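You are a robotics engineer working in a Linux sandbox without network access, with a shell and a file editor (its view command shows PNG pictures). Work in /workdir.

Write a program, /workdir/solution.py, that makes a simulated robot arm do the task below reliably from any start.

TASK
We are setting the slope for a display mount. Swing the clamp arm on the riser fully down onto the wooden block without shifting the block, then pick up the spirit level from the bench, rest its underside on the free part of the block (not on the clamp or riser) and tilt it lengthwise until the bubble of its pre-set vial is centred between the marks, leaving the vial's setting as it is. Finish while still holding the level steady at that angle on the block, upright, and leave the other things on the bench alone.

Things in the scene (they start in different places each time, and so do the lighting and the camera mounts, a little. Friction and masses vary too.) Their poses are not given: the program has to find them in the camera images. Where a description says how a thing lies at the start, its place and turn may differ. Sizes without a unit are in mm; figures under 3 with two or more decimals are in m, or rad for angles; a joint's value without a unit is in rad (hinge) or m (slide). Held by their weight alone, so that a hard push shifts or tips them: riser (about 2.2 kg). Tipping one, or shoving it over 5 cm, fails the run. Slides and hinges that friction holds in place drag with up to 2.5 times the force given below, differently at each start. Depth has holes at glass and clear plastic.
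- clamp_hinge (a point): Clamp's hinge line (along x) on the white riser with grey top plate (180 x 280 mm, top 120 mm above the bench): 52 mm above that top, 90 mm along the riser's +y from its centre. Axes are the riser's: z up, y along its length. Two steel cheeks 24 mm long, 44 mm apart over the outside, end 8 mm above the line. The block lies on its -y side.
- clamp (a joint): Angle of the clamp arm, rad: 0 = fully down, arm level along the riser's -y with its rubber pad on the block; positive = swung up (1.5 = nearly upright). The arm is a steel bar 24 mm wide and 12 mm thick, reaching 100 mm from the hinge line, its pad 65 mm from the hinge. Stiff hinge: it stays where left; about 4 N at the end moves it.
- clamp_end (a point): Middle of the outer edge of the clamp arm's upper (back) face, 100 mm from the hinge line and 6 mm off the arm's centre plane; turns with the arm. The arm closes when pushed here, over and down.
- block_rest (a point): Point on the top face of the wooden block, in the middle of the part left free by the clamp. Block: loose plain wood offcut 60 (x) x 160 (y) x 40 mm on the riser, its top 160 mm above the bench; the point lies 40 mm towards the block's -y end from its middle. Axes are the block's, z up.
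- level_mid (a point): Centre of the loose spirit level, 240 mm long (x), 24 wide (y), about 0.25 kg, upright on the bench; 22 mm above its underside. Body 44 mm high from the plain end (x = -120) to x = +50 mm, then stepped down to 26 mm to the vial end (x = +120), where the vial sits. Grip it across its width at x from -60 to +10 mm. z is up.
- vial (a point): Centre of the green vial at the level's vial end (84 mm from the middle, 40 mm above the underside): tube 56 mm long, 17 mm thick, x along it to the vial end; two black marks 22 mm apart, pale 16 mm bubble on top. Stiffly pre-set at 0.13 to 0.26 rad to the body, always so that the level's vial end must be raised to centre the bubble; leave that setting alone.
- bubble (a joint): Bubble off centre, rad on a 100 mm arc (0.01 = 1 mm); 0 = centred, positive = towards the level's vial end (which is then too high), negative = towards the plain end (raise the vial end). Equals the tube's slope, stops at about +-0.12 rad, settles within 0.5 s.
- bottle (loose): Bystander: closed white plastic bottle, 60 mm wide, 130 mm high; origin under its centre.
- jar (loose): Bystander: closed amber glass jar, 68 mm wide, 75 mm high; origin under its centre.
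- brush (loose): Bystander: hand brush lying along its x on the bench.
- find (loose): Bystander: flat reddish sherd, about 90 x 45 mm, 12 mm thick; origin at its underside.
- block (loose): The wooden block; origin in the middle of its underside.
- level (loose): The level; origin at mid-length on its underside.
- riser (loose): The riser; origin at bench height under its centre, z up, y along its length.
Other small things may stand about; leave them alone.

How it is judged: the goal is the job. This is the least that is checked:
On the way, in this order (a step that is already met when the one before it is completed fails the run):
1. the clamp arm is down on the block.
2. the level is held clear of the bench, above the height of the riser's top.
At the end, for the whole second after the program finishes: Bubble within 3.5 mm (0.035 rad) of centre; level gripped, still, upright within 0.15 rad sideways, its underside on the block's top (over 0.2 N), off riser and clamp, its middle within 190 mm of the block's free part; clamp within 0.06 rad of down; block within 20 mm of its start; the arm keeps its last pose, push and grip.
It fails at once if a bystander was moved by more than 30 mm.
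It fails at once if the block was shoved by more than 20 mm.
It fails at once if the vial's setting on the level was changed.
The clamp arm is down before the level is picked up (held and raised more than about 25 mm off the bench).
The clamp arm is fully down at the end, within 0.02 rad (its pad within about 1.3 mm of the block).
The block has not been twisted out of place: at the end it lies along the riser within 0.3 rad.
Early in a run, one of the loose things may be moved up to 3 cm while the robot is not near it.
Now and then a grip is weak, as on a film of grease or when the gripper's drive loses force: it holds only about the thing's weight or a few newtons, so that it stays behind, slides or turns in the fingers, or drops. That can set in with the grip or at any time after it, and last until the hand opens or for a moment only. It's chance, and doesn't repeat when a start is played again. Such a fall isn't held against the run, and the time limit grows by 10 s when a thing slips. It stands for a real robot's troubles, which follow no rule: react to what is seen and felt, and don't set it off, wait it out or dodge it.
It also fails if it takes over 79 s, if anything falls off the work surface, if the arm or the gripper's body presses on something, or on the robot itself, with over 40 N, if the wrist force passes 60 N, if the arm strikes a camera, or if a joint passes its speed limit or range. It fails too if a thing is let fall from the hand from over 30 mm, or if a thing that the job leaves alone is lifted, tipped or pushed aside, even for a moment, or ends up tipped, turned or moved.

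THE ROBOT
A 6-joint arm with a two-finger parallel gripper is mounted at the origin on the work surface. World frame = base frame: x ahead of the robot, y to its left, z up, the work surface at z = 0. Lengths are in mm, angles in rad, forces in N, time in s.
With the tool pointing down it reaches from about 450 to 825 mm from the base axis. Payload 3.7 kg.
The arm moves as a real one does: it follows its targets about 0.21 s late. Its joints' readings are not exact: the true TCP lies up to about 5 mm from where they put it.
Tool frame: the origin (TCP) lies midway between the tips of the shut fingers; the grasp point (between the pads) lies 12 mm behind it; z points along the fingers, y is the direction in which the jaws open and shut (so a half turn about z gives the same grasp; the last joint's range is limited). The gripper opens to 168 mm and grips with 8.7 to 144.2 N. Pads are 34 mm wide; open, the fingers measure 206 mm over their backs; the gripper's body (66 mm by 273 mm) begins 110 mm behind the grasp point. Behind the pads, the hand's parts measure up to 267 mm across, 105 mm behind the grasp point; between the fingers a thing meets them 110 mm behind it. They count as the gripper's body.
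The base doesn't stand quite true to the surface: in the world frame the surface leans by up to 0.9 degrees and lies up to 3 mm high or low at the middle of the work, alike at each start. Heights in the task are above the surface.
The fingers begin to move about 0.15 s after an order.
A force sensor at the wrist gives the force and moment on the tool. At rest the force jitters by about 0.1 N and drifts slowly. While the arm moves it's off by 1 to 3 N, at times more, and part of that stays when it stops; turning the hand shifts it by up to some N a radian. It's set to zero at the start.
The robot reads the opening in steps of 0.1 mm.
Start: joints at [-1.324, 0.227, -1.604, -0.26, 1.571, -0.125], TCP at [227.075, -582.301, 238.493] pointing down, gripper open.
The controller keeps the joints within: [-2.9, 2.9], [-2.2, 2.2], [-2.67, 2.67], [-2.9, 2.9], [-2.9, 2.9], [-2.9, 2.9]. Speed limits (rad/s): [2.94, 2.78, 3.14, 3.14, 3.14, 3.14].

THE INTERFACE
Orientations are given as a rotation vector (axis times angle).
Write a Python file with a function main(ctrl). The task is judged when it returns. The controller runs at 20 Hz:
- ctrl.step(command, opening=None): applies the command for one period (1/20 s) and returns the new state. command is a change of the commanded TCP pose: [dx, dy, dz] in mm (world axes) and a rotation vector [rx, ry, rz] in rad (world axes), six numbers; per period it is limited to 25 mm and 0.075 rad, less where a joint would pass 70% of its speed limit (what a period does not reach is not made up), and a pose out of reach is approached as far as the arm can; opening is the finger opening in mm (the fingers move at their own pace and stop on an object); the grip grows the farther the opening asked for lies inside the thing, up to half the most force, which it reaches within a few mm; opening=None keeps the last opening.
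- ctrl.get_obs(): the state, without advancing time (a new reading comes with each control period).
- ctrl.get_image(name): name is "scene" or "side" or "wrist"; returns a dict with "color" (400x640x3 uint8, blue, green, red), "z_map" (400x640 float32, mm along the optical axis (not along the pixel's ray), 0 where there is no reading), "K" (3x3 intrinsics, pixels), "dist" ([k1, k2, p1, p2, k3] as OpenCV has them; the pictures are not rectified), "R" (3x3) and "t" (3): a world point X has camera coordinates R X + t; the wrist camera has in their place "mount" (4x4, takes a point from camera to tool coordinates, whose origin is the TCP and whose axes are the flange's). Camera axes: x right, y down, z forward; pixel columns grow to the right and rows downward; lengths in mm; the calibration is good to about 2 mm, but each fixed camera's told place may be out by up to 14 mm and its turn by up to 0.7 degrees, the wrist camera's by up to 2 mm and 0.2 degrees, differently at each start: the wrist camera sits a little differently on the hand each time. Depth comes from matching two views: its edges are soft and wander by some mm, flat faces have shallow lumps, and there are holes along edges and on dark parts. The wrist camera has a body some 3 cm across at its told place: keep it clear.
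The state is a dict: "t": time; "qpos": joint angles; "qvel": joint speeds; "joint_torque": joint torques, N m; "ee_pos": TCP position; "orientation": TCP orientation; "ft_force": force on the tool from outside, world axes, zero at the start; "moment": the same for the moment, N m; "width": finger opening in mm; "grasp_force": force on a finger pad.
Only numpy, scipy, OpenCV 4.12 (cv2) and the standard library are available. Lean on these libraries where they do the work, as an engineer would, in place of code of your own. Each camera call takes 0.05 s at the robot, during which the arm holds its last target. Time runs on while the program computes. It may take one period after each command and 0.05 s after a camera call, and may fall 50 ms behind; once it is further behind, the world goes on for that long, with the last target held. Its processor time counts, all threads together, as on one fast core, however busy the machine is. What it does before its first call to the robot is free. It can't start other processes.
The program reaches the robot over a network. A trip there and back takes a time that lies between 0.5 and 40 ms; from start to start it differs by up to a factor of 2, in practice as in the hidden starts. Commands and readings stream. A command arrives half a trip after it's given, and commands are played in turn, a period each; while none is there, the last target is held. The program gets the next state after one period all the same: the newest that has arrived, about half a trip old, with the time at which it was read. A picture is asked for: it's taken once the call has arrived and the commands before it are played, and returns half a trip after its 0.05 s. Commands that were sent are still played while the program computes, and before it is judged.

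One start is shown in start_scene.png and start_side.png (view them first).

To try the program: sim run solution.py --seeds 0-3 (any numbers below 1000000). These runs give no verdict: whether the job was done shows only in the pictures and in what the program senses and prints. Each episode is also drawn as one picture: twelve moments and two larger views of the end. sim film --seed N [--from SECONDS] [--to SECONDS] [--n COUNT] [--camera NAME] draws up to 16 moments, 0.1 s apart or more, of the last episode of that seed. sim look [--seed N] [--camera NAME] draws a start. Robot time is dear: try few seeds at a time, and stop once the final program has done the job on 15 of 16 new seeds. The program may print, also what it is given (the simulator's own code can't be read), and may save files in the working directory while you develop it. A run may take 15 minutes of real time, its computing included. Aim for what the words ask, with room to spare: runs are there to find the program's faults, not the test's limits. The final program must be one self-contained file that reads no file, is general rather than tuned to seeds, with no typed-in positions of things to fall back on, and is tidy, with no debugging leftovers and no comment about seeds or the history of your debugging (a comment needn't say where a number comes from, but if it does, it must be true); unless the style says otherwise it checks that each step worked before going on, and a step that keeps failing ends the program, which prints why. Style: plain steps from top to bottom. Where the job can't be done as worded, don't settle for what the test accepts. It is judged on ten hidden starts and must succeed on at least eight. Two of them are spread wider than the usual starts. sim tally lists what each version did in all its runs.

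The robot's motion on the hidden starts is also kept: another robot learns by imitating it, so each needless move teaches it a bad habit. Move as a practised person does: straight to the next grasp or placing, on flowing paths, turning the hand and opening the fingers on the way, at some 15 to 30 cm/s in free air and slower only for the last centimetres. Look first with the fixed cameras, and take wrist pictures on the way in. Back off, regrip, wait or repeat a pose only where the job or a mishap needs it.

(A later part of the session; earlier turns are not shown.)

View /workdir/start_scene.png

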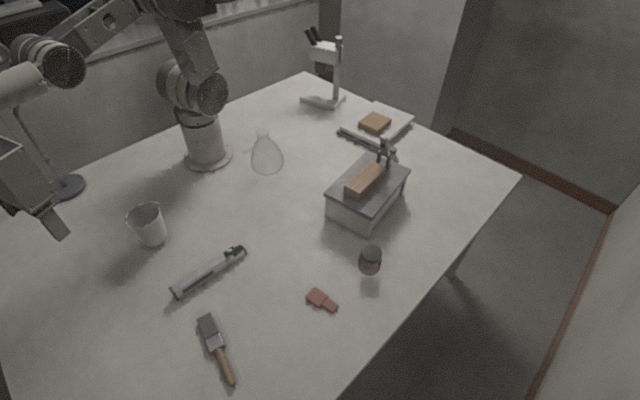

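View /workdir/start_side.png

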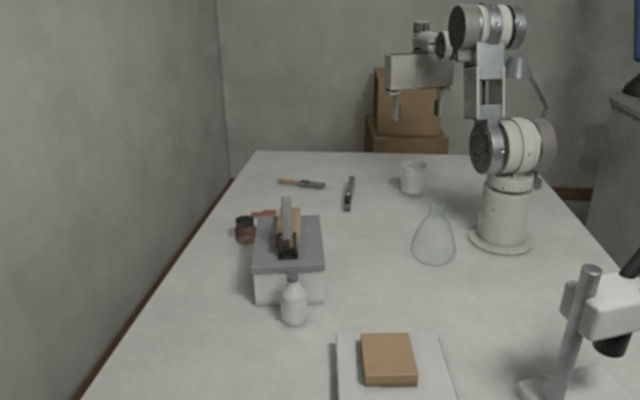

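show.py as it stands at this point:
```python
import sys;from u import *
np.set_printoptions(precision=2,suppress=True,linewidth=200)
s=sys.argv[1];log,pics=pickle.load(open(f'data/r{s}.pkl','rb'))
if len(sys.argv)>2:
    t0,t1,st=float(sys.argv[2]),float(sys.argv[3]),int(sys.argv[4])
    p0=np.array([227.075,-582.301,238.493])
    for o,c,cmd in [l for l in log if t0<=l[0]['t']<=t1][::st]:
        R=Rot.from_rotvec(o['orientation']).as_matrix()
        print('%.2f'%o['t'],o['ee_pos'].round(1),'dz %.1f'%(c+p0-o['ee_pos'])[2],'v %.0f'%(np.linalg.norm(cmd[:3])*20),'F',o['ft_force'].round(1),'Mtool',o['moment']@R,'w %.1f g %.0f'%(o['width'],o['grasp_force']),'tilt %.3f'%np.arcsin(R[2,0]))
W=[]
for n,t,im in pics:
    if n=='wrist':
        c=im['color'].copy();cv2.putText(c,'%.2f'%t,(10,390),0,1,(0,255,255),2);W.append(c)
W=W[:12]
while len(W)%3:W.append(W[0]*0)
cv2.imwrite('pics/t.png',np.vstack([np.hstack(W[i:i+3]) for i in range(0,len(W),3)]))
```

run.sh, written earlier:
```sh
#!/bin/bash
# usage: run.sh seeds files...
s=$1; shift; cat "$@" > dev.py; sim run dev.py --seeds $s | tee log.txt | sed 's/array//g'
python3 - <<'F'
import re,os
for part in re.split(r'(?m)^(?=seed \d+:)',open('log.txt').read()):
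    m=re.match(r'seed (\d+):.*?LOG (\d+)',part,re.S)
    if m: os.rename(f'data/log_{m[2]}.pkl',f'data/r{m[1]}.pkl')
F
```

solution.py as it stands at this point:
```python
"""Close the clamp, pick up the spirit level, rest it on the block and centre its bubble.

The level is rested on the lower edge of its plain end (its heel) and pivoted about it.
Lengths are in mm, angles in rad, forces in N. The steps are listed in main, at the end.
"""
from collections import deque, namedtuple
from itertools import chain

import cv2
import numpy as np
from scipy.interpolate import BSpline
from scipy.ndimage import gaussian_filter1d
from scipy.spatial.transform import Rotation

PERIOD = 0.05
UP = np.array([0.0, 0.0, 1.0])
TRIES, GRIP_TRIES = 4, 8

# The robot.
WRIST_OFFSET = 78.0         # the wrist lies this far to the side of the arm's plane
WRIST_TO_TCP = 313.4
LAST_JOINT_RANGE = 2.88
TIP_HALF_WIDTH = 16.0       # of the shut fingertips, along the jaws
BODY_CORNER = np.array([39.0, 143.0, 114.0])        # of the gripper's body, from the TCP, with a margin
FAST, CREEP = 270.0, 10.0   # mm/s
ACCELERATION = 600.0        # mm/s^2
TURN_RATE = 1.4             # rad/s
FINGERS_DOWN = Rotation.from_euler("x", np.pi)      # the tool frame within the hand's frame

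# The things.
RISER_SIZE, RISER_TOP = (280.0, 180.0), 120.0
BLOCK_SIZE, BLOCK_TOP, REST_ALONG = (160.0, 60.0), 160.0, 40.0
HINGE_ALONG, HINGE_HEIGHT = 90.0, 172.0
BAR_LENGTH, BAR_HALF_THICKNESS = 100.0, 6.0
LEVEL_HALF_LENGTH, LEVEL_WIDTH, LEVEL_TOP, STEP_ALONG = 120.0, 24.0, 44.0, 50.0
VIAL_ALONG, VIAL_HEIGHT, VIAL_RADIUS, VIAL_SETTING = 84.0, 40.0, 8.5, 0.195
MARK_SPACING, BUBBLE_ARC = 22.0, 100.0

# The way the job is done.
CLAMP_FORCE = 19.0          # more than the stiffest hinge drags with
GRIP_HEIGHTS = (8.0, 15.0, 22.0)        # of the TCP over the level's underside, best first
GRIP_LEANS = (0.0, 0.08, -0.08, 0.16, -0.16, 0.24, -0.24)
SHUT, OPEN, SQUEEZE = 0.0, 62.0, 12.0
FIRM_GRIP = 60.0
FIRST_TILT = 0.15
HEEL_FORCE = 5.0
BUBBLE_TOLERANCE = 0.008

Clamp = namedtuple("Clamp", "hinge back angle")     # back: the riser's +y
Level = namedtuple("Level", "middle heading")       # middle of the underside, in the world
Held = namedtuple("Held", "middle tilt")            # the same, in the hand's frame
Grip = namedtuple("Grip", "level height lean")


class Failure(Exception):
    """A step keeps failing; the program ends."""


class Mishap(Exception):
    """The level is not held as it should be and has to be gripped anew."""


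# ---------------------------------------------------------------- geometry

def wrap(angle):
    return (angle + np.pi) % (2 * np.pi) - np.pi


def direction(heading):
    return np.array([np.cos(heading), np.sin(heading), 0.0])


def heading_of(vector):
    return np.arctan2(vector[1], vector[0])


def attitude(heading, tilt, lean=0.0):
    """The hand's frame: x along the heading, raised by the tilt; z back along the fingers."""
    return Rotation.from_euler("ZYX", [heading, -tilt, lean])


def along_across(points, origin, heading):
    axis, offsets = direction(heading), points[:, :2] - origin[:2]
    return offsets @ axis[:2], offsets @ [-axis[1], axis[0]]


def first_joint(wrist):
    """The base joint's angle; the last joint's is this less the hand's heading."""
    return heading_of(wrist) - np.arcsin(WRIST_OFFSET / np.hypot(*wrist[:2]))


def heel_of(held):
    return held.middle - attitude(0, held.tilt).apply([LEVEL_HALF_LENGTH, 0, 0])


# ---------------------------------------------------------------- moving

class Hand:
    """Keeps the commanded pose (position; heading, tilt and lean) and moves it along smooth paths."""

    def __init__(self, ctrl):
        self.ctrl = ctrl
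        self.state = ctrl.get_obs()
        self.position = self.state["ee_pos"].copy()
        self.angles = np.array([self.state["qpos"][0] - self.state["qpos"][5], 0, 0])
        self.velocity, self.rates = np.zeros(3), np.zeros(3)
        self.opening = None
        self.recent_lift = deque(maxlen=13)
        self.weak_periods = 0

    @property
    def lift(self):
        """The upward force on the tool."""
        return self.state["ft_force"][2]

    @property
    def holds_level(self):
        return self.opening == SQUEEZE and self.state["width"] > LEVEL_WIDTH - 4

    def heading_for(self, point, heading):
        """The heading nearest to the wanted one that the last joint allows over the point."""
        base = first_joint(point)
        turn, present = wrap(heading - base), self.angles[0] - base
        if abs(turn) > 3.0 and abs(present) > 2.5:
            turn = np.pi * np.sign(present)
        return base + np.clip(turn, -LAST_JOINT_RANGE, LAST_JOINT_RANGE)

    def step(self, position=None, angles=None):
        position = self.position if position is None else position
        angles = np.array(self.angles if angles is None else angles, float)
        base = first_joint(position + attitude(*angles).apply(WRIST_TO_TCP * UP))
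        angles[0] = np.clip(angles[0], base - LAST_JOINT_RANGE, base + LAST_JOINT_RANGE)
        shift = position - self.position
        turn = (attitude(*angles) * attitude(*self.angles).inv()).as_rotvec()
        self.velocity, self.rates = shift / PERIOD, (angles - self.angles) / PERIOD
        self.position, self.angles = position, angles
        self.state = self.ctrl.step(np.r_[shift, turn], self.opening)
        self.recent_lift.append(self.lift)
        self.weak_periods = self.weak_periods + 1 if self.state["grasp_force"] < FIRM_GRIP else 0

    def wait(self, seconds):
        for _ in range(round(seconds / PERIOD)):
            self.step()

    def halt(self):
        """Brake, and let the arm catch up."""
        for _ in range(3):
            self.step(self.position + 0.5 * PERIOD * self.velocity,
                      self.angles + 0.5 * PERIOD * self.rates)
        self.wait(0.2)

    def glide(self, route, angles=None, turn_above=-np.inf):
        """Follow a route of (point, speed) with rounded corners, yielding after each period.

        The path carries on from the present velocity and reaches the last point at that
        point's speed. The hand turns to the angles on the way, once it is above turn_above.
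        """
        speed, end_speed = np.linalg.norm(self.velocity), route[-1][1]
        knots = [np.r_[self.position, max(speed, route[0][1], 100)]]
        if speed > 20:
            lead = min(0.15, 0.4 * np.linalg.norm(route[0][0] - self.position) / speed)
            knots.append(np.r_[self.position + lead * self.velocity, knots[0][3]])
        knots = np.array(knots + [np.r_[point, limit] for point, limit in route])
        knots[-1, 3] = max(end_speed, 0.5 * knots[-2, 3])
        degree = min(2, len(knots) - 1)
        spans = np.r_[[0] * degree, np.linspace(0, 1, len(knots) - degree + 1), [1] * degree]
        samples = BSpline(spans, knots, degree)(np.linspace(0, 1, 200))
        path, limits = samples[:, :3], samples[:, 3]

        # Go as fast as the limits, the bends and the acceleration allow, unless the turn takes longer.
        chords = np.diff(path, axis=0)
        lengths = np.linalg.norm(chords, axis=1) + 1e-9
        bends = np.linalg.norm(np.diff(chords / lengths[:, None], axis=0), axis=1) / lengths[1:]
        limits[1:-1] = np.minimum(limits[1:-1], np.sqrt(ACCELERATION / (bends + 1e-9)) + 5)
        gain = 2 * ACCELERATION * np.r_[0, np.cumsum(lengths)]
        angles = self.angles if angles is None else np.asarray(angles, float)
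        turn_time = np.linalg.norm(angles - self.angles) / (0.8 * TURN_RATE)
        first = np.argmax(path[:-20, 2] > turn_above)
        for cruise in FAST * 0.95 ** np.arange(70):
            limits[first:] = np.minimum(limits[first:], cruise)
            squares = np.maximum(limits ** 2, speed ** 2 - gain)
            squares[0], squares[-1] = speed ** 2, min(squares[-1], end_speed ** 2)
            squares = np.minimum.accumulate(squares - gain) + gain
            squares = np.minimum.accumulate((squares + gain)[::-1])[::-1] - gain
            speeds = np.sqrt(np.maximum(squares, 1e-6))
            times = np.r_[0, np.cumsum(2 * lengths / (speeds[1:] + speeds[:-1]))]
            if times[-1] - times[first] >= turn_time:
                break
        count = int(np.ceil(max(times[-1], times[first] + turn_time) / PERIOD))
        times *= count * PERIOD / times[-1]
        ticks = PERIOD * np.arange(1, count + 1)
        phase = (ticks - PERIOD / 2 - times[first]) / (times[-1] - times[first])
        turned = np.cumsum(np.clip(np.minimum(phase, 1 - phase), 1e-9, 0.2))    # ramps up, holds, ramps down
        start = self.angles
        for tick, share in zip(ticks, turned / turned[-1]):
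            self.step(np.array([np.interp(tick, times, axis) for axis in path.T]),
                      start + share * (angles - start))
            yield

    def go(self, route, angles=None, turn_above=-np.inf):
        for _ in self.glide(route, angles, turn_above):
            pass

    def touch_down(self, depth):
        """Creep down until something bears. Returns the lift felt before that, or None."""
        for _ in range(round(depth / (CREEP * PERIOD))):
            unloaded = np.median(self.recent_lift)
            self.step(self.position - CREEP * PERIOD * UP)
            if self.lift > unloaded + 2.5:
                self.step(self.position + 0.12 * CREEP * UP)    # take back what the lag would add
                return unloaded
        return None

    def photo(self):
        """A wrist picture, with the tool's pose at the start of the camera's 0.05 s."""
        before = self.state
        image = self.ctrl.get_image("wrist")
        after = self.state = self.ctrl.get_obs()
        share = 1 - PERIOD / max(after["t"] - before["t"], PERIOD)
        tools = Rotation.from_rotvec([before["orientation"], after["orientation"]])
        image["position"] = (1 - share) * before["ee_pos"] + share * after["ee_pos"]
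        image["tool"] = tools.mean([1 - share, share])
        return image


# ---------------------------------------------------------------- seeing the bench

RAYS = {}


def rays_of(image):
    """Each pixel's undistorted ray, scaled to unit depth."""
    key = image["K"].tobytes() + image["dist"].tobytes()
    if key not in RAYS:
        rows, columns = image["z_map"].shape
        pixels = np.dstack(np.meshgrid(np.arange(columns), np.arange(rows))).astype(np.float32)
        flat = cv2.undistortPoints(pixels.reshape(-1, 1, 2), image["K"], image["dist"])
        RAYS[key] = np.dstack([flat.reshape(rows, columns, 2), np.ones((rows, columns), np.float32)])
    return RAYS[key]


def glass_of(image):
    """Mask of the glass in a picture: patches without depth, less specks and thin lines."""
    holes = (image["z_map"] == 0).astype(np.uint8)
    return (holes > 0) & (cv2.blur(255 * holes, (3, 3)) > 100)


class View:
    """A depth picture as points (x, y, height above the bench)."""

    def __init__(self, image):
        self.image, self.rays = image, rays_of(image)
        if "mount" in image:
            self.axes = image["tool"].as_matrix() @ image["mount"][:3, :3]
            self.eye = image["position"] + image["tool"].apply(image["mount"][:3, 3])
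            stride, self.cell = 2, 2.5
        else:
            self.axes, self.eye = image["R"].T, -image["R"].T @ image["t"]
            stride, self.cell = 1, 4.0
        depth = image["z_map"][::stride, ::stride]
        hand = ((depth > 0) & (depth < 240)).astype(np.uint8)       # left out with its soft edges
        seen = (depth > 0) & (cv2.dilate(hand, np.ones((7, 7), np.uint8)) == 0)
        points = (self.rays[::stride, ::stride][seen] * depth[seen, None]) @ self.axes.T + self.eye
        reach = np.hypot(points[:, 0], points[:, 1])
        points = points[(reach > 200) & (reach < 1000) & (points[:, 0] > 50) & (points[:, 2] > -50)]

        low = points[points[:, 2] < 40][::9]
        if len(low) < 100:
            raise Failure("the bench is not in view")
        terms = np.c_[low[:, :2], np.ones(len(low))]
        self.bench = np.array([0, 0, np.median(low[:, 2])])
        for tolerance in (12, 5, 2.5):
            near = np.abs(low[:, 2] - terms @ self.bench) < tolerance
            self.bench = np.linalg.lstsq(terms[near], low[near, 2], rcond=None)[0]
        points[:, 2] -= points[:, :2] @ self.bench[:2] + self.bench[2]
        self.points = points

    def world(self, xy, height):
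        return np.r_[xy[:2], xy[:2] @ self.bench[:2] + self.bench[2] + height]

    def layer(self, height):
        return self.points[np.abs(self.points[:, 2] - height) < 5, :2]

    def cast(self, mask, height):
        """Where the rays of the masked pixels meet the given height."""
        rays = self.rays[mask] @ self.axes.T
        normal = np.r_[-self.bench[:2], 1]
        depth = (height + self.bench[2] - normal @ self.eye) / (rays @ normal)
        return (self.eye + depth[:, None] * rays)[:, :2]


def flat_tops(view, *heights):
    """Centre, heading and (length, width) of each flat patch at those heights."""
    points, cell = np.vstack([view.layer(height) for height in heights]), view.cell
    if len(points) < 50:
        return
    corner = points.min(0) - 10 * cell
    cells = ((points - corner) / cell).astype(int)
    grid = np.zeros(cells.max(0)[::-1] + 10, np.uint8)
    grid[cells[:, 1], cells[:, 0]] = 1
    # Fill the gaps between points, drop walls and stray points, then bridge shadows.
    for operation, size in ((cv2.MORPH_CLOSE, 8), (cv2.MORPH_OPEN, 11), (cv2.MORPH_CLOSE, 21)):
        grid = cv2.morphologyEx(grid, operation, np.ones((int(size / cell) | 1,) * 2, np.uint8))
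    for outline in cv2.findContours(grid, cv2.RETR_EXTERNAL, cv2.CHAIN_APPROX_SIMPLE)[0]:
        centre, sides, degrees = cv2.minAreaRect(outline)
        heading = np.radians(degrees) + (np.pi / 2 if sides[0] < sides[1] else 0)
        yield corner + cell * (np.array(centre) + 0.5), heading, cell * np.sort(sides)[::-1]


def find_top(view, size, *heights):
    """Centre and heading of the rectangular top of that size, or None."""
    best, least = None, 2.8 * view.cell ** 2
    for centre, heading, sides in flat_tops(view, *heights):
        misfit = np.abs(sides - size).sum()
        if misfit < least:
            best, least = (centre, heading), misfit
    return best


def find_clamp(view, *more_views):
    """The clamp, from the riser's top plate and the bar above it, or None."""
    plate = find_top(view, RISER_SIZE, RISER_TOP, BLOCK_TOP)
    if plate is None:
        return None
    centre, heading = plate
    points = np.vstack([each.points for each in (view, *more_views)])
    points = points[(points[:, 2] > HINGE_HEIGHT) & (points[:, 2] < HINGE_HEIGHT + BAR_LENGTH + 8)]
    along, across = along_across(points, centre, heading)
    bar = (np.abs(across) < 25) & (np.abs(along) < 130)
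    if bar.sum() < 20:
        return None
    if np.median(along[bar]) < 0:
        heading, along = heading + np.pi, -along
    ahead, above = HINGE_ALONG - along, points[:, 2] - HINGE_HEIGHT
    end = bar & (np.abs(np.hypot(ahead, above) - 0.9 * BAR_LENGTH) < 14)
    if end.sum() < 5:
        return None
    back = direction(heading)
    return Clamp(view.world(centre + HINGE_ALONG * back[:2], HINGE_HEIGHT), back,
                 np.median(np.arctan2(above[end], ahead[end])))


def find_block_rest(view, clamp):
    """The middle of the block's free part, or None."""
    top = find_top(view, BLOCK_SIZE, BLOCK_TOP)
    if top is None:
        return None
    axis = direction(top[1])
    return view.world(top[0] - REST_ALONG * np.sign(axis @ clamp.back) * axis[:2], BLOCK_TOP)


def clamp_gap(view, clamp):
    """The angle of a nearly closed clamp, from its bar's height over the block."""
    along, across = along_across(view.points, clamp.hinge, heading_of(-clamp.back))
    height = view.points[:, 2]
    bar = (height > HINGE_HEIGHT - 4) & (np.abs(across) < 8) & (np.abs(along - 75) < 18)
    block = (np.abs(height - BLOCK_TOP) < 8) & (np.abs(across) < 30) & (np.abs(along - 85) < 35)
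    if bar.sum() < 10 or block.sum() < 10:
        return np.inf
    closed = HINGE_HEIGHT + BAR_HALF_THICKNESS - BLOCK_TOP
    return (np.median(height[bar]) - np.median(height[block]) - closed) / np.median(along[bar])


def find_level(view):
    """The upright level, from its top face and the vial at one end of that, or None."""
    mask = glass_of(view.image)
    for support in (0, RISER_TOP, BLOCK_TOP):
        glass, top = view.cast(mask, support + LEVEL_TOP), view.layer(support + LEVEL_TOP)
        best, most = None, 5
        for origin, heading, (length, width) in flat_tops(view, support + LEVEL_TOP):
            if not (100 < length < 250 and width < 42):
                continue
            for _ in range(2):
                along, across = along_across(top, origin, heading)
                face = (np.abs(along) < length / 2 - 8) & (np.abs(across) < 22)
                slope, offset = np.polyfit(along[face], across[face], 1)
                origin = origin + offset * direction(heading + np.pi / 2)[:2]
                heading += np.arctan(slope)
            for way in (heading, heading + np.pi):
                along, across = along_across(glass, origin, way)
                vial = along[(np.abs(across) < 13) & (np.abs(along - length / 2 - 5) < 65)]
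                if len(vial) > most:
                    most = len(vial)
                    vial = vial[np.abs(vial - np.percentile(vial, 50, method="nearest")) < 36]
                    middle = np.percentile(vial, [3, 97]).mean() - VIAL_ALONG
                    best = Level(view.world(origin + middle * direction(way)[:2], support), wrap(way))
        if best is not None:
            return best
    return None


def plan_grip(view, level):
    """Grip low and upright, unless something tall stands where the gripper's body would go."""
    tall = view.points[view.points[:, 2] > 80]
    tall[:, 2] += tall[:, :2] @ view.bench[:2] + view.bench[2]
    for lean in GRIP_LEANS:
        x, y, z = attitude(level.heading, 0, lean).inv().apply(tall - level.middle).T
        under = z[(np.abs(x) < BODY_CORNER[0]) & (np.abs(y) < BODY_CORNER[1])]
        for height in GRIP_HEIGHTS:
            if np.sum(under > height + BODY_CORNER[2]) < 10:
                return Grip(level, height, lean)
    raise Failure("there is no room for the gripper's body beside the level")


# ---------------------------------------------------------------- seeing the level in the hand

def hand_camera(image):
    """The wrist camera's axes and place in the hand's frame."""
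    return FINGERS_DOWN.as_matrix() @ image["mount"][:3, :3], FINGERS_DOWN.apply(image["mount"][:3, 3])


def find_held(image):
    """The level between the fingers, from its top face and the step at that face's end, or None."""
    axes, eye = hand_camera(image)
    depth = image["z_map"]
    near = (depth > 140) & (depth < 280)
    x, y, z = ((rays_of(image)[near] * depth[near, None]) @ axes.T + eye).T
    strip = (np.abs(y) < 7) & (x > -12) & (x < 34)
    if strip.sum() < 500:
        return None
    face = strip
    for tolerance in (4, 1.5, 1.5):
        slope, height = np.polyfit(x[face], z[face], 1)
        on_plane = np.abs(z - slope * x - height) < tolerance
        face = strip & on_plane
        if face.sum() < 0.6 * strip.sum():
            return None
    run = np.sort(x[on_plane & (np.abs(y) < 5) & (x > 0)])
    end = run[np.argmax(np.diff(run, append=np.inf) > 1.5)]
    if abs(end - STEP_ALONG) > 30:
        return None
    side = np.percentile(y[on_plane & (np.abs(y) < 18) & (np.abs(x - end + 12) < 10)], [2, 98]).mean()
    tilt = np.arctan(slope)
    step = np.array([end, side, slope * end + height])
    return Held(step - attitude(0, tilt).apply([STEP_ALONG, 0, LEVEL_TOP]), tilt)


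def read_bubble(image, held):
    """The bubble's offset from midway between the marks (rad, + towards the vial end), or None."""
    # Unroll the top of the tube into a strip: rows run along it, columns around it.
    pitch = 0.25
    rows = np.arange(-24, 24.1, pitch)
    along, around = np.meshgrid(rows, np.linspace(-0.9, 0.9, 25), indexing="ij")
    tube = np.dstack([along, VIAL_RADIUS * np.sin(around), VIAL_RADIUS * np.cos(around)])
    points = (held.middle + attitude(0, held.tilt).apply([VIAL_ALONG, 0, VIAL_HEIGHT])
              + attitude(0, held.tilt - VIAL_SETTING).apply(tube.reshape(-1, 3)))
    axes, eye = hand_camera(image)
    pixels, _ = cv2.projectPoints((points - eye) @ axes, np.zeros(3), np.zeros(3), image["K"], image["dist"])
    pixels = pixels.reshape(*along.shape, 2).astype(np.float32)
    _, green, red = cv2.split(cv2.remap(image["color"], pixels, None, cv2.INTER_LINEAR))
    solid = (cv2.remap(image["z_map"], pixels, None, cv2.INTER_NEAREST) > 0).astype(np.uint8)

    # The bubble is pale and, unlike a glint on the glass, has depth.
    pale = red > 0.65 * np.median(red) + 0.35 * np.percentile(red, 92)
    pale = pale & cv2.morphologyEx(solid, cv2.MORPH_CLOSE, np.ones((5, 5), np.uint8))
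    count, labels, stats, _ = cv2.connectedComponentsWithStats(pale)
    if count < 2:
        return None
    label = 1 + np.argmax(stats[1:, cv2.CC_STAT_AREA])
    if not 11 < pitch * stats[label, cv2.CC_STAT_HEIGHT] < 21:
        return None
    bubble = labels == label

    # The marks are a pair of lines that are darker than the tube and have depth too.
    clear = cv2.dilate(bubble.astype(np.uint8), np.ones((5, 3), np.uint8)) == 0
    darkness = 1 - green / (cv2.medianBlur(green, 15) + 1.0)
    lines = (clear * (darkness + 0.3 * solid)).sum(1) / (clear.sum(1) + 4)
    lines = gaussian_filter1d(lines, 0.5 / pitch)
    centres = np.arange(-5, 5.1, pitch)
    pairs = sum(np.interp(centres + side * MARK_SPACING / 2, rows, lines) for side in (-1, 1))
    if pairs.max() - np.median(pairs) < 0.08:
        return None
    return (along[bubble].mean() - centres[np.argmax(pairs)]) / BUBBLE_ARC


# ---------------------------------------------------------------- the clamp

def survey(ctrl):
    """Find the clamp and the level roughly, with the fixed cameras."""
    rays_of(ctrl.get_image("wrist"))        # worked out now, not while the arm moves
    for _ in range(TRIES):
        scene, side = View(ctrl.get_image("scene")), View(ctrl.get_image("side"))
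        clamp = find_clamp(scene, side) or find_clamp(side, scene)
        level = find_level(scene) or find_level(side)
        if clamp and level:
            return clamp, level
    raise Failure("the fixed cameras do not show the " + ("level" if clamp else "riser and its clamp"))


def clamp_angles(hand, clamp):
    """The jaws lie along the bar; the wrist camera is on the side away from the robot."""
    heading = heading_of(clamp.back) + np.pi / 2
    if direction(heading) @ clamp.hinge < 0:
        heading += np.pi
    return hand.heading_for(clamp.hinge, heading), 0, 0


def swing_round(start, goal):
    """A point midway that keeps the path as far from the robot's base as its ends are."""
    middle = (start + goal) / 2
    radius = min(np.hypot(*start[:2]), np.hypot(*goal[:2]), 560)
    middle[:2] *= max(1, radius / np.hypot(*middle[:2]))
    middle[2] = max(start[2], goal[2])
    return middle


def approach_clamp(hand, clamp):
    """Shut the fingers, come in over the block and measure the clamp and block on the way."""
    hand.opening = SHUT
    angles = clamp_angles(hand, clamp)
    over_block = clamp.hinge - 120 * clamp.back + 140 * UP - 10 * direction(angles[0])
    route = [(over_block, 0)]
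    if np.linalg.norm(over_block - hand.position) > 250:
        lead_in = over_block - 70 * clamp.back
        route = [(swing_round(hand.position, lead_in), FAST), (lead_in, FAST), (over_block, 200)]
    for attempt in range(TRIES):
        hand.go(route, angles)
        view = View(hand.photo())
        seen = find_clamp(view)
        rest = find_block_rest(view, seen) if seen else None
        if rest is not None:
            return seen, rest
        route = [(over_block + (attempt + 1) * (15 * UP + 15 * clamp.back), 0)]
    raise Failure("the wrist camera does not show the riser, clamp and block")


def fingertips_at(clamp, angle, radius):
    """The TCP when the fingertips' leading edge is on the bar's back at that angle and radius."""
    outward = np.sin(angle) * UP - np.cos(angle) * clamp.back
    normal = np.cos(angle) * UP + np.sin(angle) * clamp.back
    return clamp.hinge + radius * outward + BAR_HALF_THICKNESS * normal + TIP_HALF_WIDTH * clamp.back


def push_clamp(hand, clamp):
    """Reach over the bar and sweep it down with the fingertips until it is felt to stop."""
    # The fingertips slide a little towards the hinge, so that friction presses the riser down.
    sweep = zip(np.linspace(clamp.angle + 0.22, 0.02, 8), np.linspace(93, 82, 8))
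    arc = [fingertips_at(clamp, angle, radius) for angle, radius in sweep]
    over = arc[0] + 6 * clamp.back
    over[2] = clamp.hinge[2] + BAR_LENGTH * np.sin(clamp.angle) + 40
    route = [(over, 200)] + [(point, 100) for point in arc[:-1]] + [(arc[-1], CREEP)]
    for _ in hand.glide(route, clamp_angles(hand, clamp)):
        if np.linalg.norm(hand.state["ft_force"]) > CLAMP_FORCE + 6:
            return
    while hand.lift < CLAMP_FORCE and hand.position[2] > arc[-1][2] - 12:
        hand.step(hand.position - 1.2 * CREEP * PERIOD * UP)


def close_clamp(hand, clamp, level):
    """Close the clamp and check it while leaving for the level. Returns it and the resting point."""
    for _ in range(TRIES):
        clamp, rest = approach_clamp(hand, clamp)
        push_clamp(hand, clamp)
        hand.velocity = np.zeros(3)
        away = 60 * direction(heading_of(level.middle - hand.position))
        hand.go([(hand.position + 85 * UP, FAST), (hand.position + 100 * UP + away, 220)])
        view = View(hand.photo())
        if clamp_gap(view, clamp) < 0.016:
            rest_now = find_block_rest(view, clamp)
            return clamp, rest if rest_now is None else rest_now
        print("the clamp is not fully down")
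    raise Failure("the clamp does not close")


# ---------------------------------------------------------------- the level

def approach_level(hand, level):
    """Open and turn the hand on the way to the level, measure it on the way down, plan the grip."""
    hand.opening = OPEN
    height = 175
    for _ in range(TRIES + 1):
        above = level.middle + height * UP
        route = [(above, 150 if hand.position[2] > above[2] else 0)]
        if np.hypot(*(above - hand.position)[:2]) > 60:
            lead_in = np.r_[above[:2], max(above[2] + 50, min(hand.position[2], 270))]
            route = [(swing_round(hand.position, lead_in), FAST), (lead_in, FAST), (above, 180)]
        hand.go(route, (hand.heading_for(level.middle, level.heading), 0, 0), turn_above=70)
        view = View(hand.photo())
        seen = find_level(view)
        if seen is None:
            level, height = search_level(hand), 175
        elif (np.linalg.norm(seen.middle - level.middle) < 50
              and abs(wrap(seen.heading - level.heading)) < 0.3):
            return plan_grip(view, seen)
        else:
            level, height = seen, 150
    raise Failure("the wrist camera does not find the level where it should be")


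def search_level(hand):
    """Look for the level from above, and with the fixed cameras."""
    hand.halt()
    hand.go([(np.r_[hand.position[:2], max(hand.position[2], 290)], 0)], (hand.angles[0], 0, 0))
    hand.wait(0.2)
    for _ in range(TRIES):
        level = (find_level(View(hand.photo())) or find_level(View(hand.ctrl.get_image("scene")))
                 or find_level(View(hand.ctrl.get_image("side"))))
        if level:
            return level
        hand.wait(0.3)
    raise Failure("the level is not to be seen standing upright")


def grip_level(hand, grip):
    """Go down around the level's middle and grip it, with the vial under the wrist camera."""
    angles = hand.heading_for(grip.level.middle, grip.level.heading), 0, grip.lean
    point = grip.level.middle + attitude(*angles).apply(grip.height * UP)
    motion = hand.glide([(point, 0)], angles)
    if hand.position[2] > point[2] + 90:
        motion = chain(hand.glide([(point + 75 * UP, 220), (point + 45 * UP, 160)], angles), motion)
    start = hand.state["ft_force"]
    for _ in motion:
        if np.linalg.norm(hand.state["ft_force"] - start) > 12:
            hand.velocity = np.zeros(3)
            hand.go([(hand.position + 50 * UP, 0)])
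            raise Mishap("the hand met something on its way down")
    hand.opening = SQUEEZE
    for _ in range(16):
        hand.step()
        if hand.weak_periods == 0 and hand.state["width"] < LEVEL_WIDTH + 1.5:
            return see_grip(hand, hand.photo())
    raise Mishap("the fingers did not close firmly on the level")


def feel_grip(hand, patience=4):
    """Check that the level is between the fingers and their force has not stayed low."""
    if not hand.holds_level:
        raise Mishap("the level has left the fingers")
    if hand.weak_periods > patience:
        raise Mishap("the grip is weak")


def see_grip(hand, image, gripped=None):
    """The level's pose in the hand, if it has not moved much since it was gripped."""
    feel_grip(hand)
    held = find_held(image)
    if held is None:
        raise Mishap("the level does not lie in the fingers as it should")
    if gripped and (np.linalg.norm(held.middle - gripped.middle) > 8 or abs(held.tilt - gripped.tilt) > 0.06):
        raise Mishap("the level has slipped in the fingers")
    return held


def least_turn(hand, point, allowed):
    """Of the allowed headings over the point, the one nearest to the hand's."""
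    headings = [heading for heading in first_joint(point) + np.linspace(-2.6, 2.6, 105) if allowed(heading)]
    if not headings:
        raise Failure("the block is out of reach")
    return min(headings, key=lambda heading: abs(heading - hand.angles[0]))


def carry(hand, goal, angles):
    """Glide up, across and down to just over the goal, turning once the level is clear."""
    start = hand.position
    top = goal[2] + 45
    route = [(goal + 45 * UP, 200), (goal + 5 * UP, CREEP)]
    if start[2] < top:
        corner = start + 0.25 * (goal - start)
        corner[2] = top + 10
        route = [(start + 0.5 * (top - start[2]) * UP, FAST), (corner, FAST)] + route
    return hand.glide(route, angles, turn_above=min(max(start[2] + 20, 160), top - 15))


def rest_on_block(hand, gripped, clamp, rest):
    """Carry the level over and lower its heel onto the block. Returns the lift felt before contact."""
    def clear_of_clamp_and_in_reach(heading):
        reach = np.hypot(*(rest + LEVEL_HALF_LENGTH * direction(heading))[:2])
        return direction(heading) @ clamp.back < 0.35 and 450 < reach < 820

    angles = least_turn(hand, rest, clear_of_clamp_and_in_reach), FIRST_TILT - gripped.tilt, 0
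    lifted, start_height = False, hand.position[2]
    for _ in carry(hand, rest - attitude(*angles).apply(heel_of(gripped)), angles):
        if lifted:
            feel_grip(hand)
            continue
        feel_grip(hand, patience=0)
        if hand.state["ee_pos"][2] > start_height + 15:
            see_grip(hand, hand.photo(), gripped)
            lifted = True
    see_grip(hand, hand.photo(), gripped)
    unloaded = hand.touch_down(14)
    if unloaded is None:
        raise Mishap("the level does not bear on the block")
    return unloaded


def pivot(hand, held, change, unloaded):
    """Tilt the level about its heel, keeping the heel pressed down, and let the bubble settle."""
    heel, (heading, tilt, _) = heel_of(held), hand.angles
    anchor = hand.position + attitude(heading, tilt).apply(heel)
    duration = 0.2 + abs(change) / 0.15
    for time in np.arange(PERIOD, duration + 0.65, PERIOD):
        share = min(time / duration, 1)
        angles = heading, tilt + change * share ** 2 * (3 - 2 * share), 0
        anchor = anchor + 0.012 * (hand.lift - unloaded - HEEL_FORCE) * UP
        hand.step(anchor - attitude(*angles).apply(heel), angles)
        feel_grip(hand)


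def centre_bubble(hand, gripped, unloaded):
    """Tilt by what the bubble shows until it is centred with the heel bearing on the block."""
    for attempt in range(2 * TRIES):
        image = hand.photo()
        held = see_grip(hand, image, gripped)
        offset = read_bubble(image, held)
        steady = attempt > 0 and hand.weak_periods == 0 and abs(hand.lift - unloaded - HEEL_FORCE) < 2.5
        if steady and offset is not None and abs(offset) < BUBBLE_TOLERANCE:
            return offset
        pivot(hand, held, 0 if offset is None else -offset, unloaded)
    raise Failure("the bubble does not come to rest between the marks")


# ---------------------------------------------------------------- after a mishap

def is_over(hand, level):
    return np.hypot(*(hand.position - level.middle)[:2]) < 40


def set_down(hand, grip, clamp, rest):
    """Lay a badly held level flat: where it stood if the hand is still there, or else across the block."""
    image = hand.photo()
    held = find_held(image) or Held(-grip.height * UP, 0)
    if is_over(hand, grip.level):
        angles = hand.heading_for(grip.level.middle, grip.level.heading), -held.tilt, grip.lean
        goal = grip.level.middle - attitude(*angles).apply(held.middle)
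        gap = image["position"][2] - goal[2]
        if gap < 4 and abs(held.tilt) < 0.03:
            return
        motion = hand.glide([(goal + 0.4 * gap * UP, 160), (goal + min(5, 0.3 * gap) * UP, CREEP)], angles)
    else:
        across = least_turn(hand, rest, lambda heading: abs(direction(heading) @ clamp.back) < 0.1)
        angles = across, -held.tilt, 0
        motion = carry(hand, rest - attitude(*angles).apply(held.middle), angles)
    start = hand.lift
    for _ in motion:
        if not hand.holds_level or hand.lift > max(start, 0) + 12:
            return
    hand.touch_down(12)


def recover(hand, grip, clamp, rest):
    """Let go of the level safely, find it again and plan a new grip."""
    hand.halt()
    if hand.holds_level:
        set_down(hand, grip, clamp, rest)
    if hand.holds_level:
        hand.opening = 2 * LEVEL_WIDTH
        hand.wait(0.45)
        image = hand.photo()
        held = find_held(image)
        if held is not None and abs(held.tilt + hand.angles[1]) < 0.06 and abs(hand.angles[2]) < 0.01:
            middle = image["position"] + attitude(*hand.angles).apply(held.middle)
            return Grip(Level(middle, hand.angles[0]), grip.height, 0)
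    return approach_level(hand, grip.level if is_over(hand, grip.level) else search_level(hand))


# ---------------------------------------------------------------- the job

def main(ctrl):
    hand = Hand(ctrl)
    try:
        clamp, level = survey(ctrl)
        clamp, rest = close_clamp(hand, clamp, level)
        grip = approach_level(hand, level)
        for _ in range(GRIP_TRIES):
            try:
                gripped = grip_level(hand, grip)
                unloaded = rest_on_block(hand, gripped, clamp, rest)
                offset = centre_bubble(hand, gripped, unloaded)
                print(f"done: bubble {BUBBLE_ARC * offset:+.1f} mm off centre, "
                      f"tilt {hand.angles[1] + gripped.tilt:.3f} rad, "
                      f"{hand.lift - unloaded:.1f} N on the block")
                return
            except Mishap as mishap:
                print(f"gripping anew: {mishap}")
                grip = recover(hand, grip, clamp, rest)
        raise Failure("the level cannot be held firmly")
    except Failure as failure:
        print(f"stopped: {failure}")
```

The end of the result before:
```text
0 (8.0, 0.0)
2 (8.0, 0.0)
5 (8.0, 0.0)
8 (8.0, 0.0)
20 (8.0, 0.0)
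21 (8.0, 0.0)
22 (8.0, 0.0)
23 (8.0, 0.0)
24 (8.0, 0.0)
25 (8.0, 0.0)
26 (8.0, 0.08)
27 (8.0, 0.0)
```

```bash
cd /workdir; python3 - <<'E'
s=open('solution.py').read()
s=s.replace("GRIP_HEIGHTS = (8.0, 15.0, 22.0)        # of the TCP over the level's underside, best first","LOWEST_GRIP, HIGHEST_GRIP = 8.0, 27.0   # of the TCP over the level's underside")
s=s.replace("        for height in GRIP_HEIGHTS:\n","        for height in np.arange(LOWEST_GRIP + abs(lean) * (OPEN / 2 + TIP_HALF_WIDTH), HIGHEST_GRIP, 6):\n")
open('solution.py','w').write(s)
E
./run.sh 26,20,24 solution.py harness.py | grep -v -e find_block -e find_clamp
```

```text
seed 26: ran (15.23 s, 0.15 s of it while the program computed)
  peaks (forces smoothed over 0.04 s; joint_speed as a share of its limit): {'wrist_N': 27.82, 'joint_speed': 0.31}
  printed:
     0.31 find_level [ 400.1 -221.7   -8. ] -0.354
     6.72 clamp_gap -0.0018
     8.12 find_level [ 421.9 -219.4    2.8] -0.364
     8.12 plan_grip (11.76, 0.08)
     9.62 find_held [ -1.    1.3 -14.2] -0.011
    10.12 find_held [ -1.    1.3 -14.3] -0.009
    11.82 find_held [ -0.9   1.3 -14.3] -0.009
    12.72 find_held [ -1.    1.3 -14.3] -0.017
    12.72 read_bubble -0.0476
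    13.93 find_held [ -1.1   1.3 -14.2] -0.02
    13.93 read_bubble -0.0064
    done: bubble -0.6 mm off centre, tilt 0.198 rad, 4.5 N on the block
    LOG 426271 t=13.9
seed 20: ran (19.77 s, 0.17 s of it while the program computed)
  peaks (forces smoothed over 0.04 s; joint_speed as a share of its limit): {'wrist_N': 30.51, 'joint_speed': 0.3}
  printed:
     0.33 find_level [ 575.6 -327.2   -2.4] 0.615
     7.34 clamp_gap -0.0014
     9.39 find_level [ 569.6 -346.6    2.7] 0.603
     9.39 plan_grip (8.0, 0.0)
    10.94 find_held [ -0.3   0.3 -10.7] -0.001
    gripping anew: the grip is weak
    11.50 find_held [ -0.3   0.3 -18.1] -0.0
    12.00 find_held [ -0.2   0.3 -18.4] 0.001
    12.75 find_held [-0.1  0.2 -8.6] -0.002
    13.26 find_held [-0.2  0.3 -8.6] -0.002
    15.71 find_held [-0.4  0.4 -8.6] 0.0
    16.66 find_held [-0.4  0.3 -8.6] -0.006
    16.66 read_bubble 0.0070
    17.57 find_held [-0.4  0.4 -8.6] -0.005
    17.57 read_bubble -0.0020
    18.47 find_held [-0.3  0.3 -8.5] -0.005
    18.47 read_bubble -0.0018
    done: bubble -0.2 mm off centre, tilt 0.145 rad, 4.5 N on the block
    force dips (t,N,z) [(11.09, 54, 13)]
    LOG 473523 t=18.5
seed 24: ran (16.48 s, 0.29 s of it while the program computed)
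  peaks (forces smoothed over 0.04 s; joint_speed as a share of its limit): {'wrist_N': 28.28, 'joint_speed': 0.34}
  printed:
     0.29 find_level [ 461.2 -304.1   -9. ] -2.554
     7.20 clamp_gap -0.0006
     9.26 find_level [ 457.1 -335.7   -0.1] -2.549
     9.26 plan_grip (8.0, 0.0)
    10.81 find_held [-1.5  1.8 -9.1] 0.002
    11.36 find_held [-1.8  1.8 -9.1] 0.002
    13.22 find_held [-1.9  2.  -9.1] 0.004
    14.17 find_held [-2.   1.9 -9. ] -0.003
    14.17 read_bubble 0.0032
    15.07 find_held [-2.1  1.9 -9. ] -0.006
    15.07 read_bubble -0.0046
    done: bubble -0.5 mm off centre, tilt 0.147 rad, 6.9 N on the block
    LOG 441675 t=15.1
seed 20 drawn, picture: /workdir/pics/film_34_20.png
seed 24 drawn, picture: /workdir/pics/film_34_24.png
seed 26 drawn, picture: /workdir/pics/film_34_26.png
3 run
```

```bash
cd /workdir; python3 show.py 20 16.3 19 1 | cut -c1-120; cat > inj.py <<'E'


# development only: faults injected between the program and the robot
_PLAN={473523:('weak',1.6),441675:('drop',1.3),402813:('slide',1.2),398057:('weak',2.9),413905:('drop',2.2),419326:('drop',3.2),465029:('slide',3.4)}
_I={}
def _inject(s,opening):
    k=int(abs([p for p in s.pics if p[0]=='scene'][0][2]['t'][0])*1000)
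    kind,when=_PLAN.get(k,(None,0));o=s.c.get_obs()
    if 't0' not in _I and o['grasp_force']>65 and o['width']>20:_I['t0']=o['t']
    _I['weak']=False
    if 't0' in _I and not _I.get('over') and o['t']>_I['t0']+when:
        if 'n' not in _I: print('INJECT',kind,round(o['t'],2),o['ee_pos'])
        _I['n']=_I.get('n',0)+1
        if opening>20:_I['over']=True
        elif kind=='weak':_I['weak']=True
        elif kind=='drop' and _I['n']<=6:return 25.0
        elif kind=='slide' and _I['n']<=1:return 24.5
    return opening
_st=_Spy.step
def _step(s,c,op=None):
    o=_st(s,c,op)
    return dict(o,grasp_force=20.) if _I.get('weak') else o
_Spy.step=_step
E
./run.sh 20,24,25,23,27,22 solution.py harness.py inj.py | grep -v -e find_block -e find_clamp -e clamp_gap
```

```text
16.31 [588.9  85.9 193.4] dz -2.4 v 10 F [-0.9 -0.7 -2.5] Mtool [ 0.03 -0.52  0.01] w 23.8 g 72 tilt 0.152
16.36 [588.9  86.  192.8] dz -2.3 v 10 F [-0.9 -1.  -2.5] Mtool [ 0.02 -0.51  0.01] w 23.8 g 72 tilt 0.152
16.41 [588.9  86.  192.2] dz -2.2 v 10 F [-0.7 -1.2 -2.5] Mtool [ 0.02 -0.52  0.01] w 23.8 g 72 tilt 0.152
16.46 [588.8  86.1 191.7] dz -2.2 v 10 F [-1.  -0.9 -2.7] Mtool [ 0.02 -0.52  0.02] w 23.8 g 72 tilt 0.152
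16.51 [588.9  86.1 191.2] dz -2.2 v 10 F [-0.5 -0.8 -0.4] Mtool [ 0.01 -0.61  0.01] w 23.8 g 72 tilt 0.152
16.56 [589.   86.1 190.9] dz -2.4 v 10 F [-1.9 -1.   2.8] Mtool [ 0.07 -1.27  0.03] w 23.8 g 72 tilt 0.152
16.61 [589.2  86.1 190.6] dz -0.9 v 24 F [-2.4 -0.9  5.6] Mtool [ 0.09 -1.67  0.04] w 23.8 g 72 tilt 0.153
16.71 [589.3  86.1 190.3] dz -0.6 v 1 F [-3.4 -0.8  8.8] Mtool [ 0.11 -2.2   0.05] w 23.8 g 72 tilt 0.153
16.76 [589.3  86.1 190.3] dz -0.8 v 3 F [-3.4 -0.8  8.9] Mtool [ 0.12 -2.17  0.05] w 23.8 g 72 tilt 0.153
16.81 [589.3  86.1 190.3] dz -0.9 v 4 F [-3.3 -0.8  8.9] Mtool [ 0.12 -2.17  0.06] w 23.8 g 72 tilt 0.153
16.86 [589.3  86.1 190.3] dz -1.1 v 3 F [-1.9 -0.8  9.1] Mtool [ 0.08 -1.66  0.04] w 23.8 g 72 tilt 0.153
16.91 [589.3  86.1 190.3] dz -1.1 v 0 F [-1.5 -0.9  8.3] Mtool [ 0.07 -1.52  0.04] w 23.8 g 72 tilt 0.152
16.96 [589.3  86.1 190.3] dz -0.9 v 1 F [-1.1 -1.1  7.3] Mtool [ 0.05 -1.43  0.01] w 23.8 g 72 tilt 0.151
17.01 [589.3  86.1 190.2] dz -0.8 v 1 F [-1.1 -0.9  7.1] Mtool [ 0.04 -1.37  0.01] w 23.8 g 72 tilt 0.150
17.06 [589.3  86.1 190.1] dz -0.6 v 1 F [-1.1 -0.9  7.1] Mtool [ 0.04 -1.33  0.02] w 23.8 g 72 tilt 0.149
17.11 [589.3  86.1 190. ] dz -0.5 v 1 F [-0.9 -0.8  6.8] Mtool [ 0.04 -1.28  0.02] w 23.8 g 72 tilt 0.148
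17.16 [589.3  86.1 190. ] dz -0.4 v 1 F [-0.8 -0.7  6.5] Mtool [ 0.03 -1.21  0.02] w 23.8 g 72 tilt 0.148
17.21 [589.3  86.1 190. ] dz -0.4 v 1 F [-0.5 -0.8  6.2] Mtool [ 0.02 -1.11  0.01] w 23.8 g 72 tilt 0.147
17.26 [589.3  86.1 190. ] dz -0.3 v 1 F [-0.2 -0.8  5.7] Mtool [ 0.02 -1.    0.01] w 23.8 g 72 tilt 0.147
17.31 [589.3  86.1 190. ] dz -0.3 v 1 F [-0.1 -0.8  5.5] Mtool [ 0.01 -0.94  0.01] w 23.8 g 72 tilt 0.147
17.36 [589.3  86.1 190. ] dz -0.3 v 1 F [ 0.  -0.9  5.3] Mtool [ 0.   -0.87  0.  ] w 23.8 g 72 tilt 0.147
17.41 [589.3  86.1 190. ] dz -0.2 v 1 F [ 0.3 -0.9  5.2] Mtool [ 0.   -0.82  0.  ] w 23.8 g 72 tilt 0.147
17.46 [589.3  86.1 190. ] dz -0.2 v 1 F [ 0.3 -0.8  5.1] Mtool [-0.01 -0.77 -0.01] w 23.8 g 72 tilt 0.147
17.51 [589.3  86.1 190. ] dz -0.2 v 1 F [ 0.4 -0.8  5.1] Mtool [ 0.   -0.74  0.01] w 23.8 g 72 tilt 0.147
17.62 [589.3  86.1 190. ] dz -0.1 v 1 F [ 0.9 -0.8  4.9] Mtool [-0.02 -0.59 -0.01] w 23.8 g 72 tilt 0.147
17.67 [589.2  86.1 190. ] dz -0.0 v 2 F [ 1.1 -0.7  4.9] Mtool [-0.02 -0.51 -0.01] w 23.8 g 72 tilt 0.146
17.72 [589.2  86.1 190. ] dz 0.1 v 2 F [ 1.1 -0.8  4.9] Mtool [-0.02 -0.52  0.  ] w 23.8 g 72 tilt 0.146
17.77 [589.2  86.1 190. ] dz 0.2 v 2 F [ 0.9 -0.8  5. ] Mtool [-0.02 -0.52 -0.  ] w 23.8 g 72 tilt 0.146
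17.82 [589.2  86.1 190. ] dz 0.3 v 1 F [ 1.1 -0.7  5. ] Mtool [-0.01 -0.52 -0.  ] w 23.8 g 72 tilt 0.146
17.87 [589.2  86.1 190. ] dz 0.3 v 1 F [ 1.1 -0.8  4.9] Mtool [-0.02 -0.52 -0.02] w 23.8 g 72 tilt 0.146
17.92 [589.2  86.1 190. ] dz 0.3 v 1 F [ 1.1 -0.8  4.9] Mtool [-0.02 -0.52 -0.  ] w 23.8 g 72 tilt 0.146
17.97 [589.2  86.1 190. ] dz 0.3 v 1 F [ 0.8 -0.9  4.7] Mtool [-0.02 -0.6  -0.01] w 23.8 g 72 tilt 0.146
18.02 [589.2  86.1 190.1] dz 0.3 v 1 F [-0.2 -1.   4. ] Mtool [-0.01 -0.77 -0.  ] w 23.8 g 72 tilt 0.146
18.07 [589.2  86.1 190.1] dz 0.2 v 0 F [-0.5 -1.1  3.2] Mtool [-0.   -0.87 -0.  ] w 23.8 g 72 tilt 0.146
18.12 [589.1  86.1 190.2] dz 0.2 v 0 F [ 0.5 -0.9  3.1] Mtool [-0.03 -0.53 -0.01] w 23.8 g 72 tilt 0.146
18.17 [589.1  86.1 190.2] dz 0.2 v 0 F [ 0.5 -0.9  2.7] Mtool [-0.03 -0.5  -0.01] w 23.8 g 72 tilt 0.146
18.22 [589.   86.1 190.3] dz 0.1 v 0 F [ 0.4 -0.9  2.5] Mtool [-0.02 -0.52 -0.  ] w 23.8 g 72 tilt 0.146
18.27 [589.   86.1 190.3] dz 0.1 v 0 F [ 0.4 -0.9  2.3] Mtool [-0.01 -0.53 -0.01] w 23.8 g 72 tilt 0.146
18.32 [588.9  86.1 190.3] dz 0.1 v 0 F [ 0.3 -0.8  2.3] Mtool [-0.01 -0.54  0.  ] w 23.8 g 72 tilt 0.146
18.37 [588.9  86.1 190.3] dz 0.1 v 0 F [ 0.4 -0.8  2.1] Mtool [-0.02 -0.51  0.  ] w 23.8 g 72 tilt 0.146
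18.42 [588.9  86.1 190.3] dz 0.1 v 0 F [ 0.2 -0.8  2. ] Mtool [-0.02 -0.53 -0.  ] w 23.8 g 72 tilt 0.146
seed 20: ran (22.27 s, 0.28 s of it while the program computed)
  peaks (forces smoothed over 0.04 s; joint_speed as a share of its limit): {'wrist_N': 30.83, 'joint_speed': 0.3}
  printed:
     0.35 find_level [ 575.2 -327.    -2.4] 0.616
     9.41 find_level [ 569.4 -346.5    2.6] 0.608
     9.41 plan_grip (8.0, 0.0)
    10.96 find_held [ -0.   -0.  -10.7] -0.001
    11.47 find_held [  0.    0.1 -10.7] -0.001
    INJECT weak 12.57 [ 576.74 -195.65  236.72]
    gripping anew: the grip is weak
    13.22 find_held [ -0.    0.2 -10.7] 0.0
    15.97 find_held [ 0.8  0.1 -9.8] -0.007
    16.57 find_held [ 0.3  0.1 -8. ] -0.005
    17.07 find_held [ 0.8  0.2 -8. ] -0.003
    18.02 find_held [ 0.7  0.1 -8.1] -0.004
    18.98 find_held [ 0.3  0.3 -8. ] -0.011
    18.98 read_bubble 0.0081
    19.93 find_held [ 0.4  0.  -8.1] -0.01
    19.93 read_bubble 0.0110
    20.88 find_held [ 0.3  0.2 -8.1] -0.006
    20.88 read_bubble -0.0033
    done: bubble -0.3 mm off centre, tilt 0.131 rad, 5.7 N on the block
    LOG 473523 t=20.9
seed 24: ran (22.28 s, 0.23 s of it while the program computed)
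  peaks (forces smoothed over 0.04 s; joint_speed as a share of its limit): {'wrist_N': 28.02, 'joint_speed': 0.34}
  printed:
     0.28 find_level [ 461.2 -304.1   -9. ] -2.554
     9.19 find_level [ 456.7 -335.8   -0.1] -2.548
     9.19 plan_grip (8.0, 0.0)
    10.74 find_held [-1.9  1.8 -9. ] 0.003
    11.24 find_held [-1.8  1.8 -9. ] 0.003
    INJECT drop 12.09 [ 470.08 -268.74  218.39]
    gripping anew: the grip is weak
    14.40 find_level [ 488.9 -177.8    2.2] -2.56
    15.45 find_level [ 492.4 -176.9    2.1] -2.538
    15.45 plan_grip (8.0, 0.0)
    17.06 find_held [  1.9   2.1 -10.7] 0.002
    17.56 find_held [  1.6   2.  -10.7] 0.003
    19.02 find_held [  1.6   2.1 -10.7] 0.002
    19.97 find_held [  1.8   2.  -10.7] -0.001
    19.97 read_bubble -0.0011
    20.87 find_held [  1.8   2.1 -10.7] -0.002
    20.87 read_bubble -0.0023
    done: bubble -0.2 mm off centre, tilt 0.151 rad, 7.1 N on the block
    LOG 441675 t=20.9
seed 25: ran (20.91 s, 0.07 s of it while the program computed)
  peaks (forces smoothed over 0.04 s; joint_speed as a share of its limit): {'wrist_N': 29.25, 'joint_speed': 0.41}
  printed:
     0.23 find_level [ 544.1 -211.4   -8.8] -1.478
     8.48 find_level [ 564.2 -222.8    3.1] -1.462
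     8.48 plan_grip (8.0, 0.0)
     9.98 find_held [ -2.6   1.8 -11.1] -0.006
    10.49 find_held [ -2.7   1.8 -11.1] -0.008
    INJECT slide 11.19 [ 574.93 -205.05  201.13]
    11.99 find_held [ -3.3   1.9 -20.7] -0.005
    gripping anew: the level has slipped in the fingers
    12.39 find_held [ -3.3   1.9 -20.6] -0.013
    15.00 find_held [ -2.4   1.6 -20. ] -0.019
    15.75 find_held [-0.4  1.6 -8.4] -0.007
    16.25 find_held [-0.3  1.8 -8.5] -0.006
    17.21 find_held [-0.3  1.6 -8.5] -0.007
    18.26 find_held [-0.6  1.7 -8.5] -0.011
    18.26 read_bubble -0.0703
    19.61 find_held [-0.3  1.8 -8.5] -0.009
    19.61 read_bubble -0.0079
    done: bubble -0.8 mm off centre, tilt 0.220 rad, 5.4 N on the block
    force dips (t,N,z) [(11.39, 0, 234)]
    LOG 402813 t=19.6
seed 23: ran (22.02 s, 0.12 s of it while the program computed)
  peaks (forces smoothed over 0.04 s; joint_speed as a share of its limit): {'wrist_N': 26.84, 'joint_speed': 0.4}
  printed:
     0.28 find_level [ 505.  -205.9   -2. ] -1.359
     8.74 find_level [ 518.  -234.1    3.6] -1.365
     8.74 plan_grip (8.0, 0.0)
    10.30 find_held [ -1.4   0.1 -10.5] -0.008
    10.80 find_held [ -1.7   0.1 -10.5] -0.009
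    12.40 find_held [ -1.7   0.2 -10.5] -0.009
    INJECT weak 13.25 [ 644.82 -119.34  192.37]
    13.36 find_held [ -1.6   0.1 -10.5] -0.013
    13.36 read_bubble -0.0338
    gripping anew: the grip is weak
    13.96 find_held [ -1.6   0.2 -10.5] -0.015
    16.66 find_held [ -1.2  -0.2 -10. ] -0.021
    17.22 find_held [ 0.2 -0.  -8. ] -0.006
    17.72 find_held [ 0.2 -0.  -8. ] -0.005
    18.68 find_held [ 0.2  0.  -8.1] -0.004
    19.62 find_held [ 0.1  0.  -8.1] -0.01
    19.62 read_bubble -0.0320
    20.73 find_held [ 0.1  0.  -8.1] -0.009
    20.73 read_bubble -0.0073
    done: bubble -0.7 mm off centre, tilt 0.182 rad, 6.4 N on the block
    LOG 398057 t=20.7
seed 27: ran (24.07 s, 0.12 s of it while the program computed)
  peaks (forces smoothed over 0.04 s; joint_speed as a share of its limit): {'wrist_N': 30.89, 'joint_speed': 0.26}
  printed:
     0.16 find_level [ 553.9 -313.7   -9.4] 0.048
     9.47 find_level [ 559.5 -349.3    0.8] 0.035
     9.47 plan_grip (8.0, 0.0)
    11.03 find_held [ -1.8  -1.  -10.6] -0.001
    11.53 find_held [ -1.9  -0.9 -10.6] -0.003
    INJECT drop 13.28 [579.87 -33.75 244.71]
    gripping anew: the grip is weak
    15.57 find_level None
    15.63 find_level [588.7  60.8  -6.3] 0.081
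    16.68 find_level [584.3  54.8   2.8] 0.076
    16.68 plan_grip (14.0, 0.0)
    18.19 find_held [ -2.4  -1.1 -16.4] -0.003
    18.69 find_held [ -2.4  -1.  -16.5] -0.003
    20.19 find_held [ -2.4  -0.9 -16.5] -0.001
    21.15 find_held [ -2.3  -1.  -16.4] -0.007
    21.15 read_bubble -0.0916
    22.65 find_held [ -2.6  -1.  -16.4] -0.007
    22.65 read_bubble -0.0075
    done: bubble -0.7 mm off centre, tilt 0.242 rad, 4.2 N on the block
    LOG 413905 t=22.6
seed 22: ran (25.51 s, 0.1 s of it while the program computed)
  peaks (forces smoothed over 0.04 s; joint_speed as a share of its limit): {'wrist_N': 26.21, 'joint_speed': 0.27}
  printed:
     0.26 find_level [ 402.3 -312.2   -4.3] -0.562
     7.82 find_level [ 435.1 -335.4    1.1] -0.574
     7.82 plan_grip (8.0, 0.0)
     9.42 find_held [ -2.6  -0.  -10.4] -0.007
     9.93 find_held [ -2.5  -0.  -10.4] -0.006
    12.03 find_held [ -2.3   0.1 -10.5] -0.004
    INJECT drop 12.62 [ 705.93 -139.92  191.96]
    gripping anew: the grip is weak
    15.58 find_level [ 694.5 -303.3   -0.2] -1.526
    16.98 find_level [ 694.7 -298.2    0.1] -1.536
    16.98 plan_grip (8.0, 0.0)
    18.53 find_held [  1.8   0.2 -10.2] -0.005
    gripping anew: the grip is weak
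    19.09 find_held [  2.   -0.  -17.5] -0.006
    19.59 find_held [  1.5  -0.2 -18.1] -0.007
    20.34 find_held [ 0.3  0.1 -8.4] -0.003
    20.85 find_held [ 0.1  0.2 -8.3] -0.006
    22.35 find_held [ 0.3  0.2 -8.3] -0.004
    23.30 find_held [ 0.1  0.2 -8.3] -0.008
    23.30 read_bubble -0.0063
    24.21 find_held [ 0.4  0.2 -8.3] -0.008
    24.21 read_bubble -0.0056
    done: bubble -0.6 mm off centre, tilt 0.156 rad, 6.9 N on the block
    force dips (t,N,z) [(18.68, 33, 10)]
    LOG 419326 t=24.2
seed 20 drawn, picture: /workdir/pics/film_40_20.png
seed 22 drawn, picture: /workdir/pics/film_40_22.png
seed 23 drawn, picture: /workdir/pics/film_40_23.png
seed 24 drawn, picture: /workdir/pics/film_40_24.png
seed 25 drawn, picture: /workdir/pics/film_40_25.png
seed 27 drawn, picture: /workdir/pics/film_40_27.png
6 run
```

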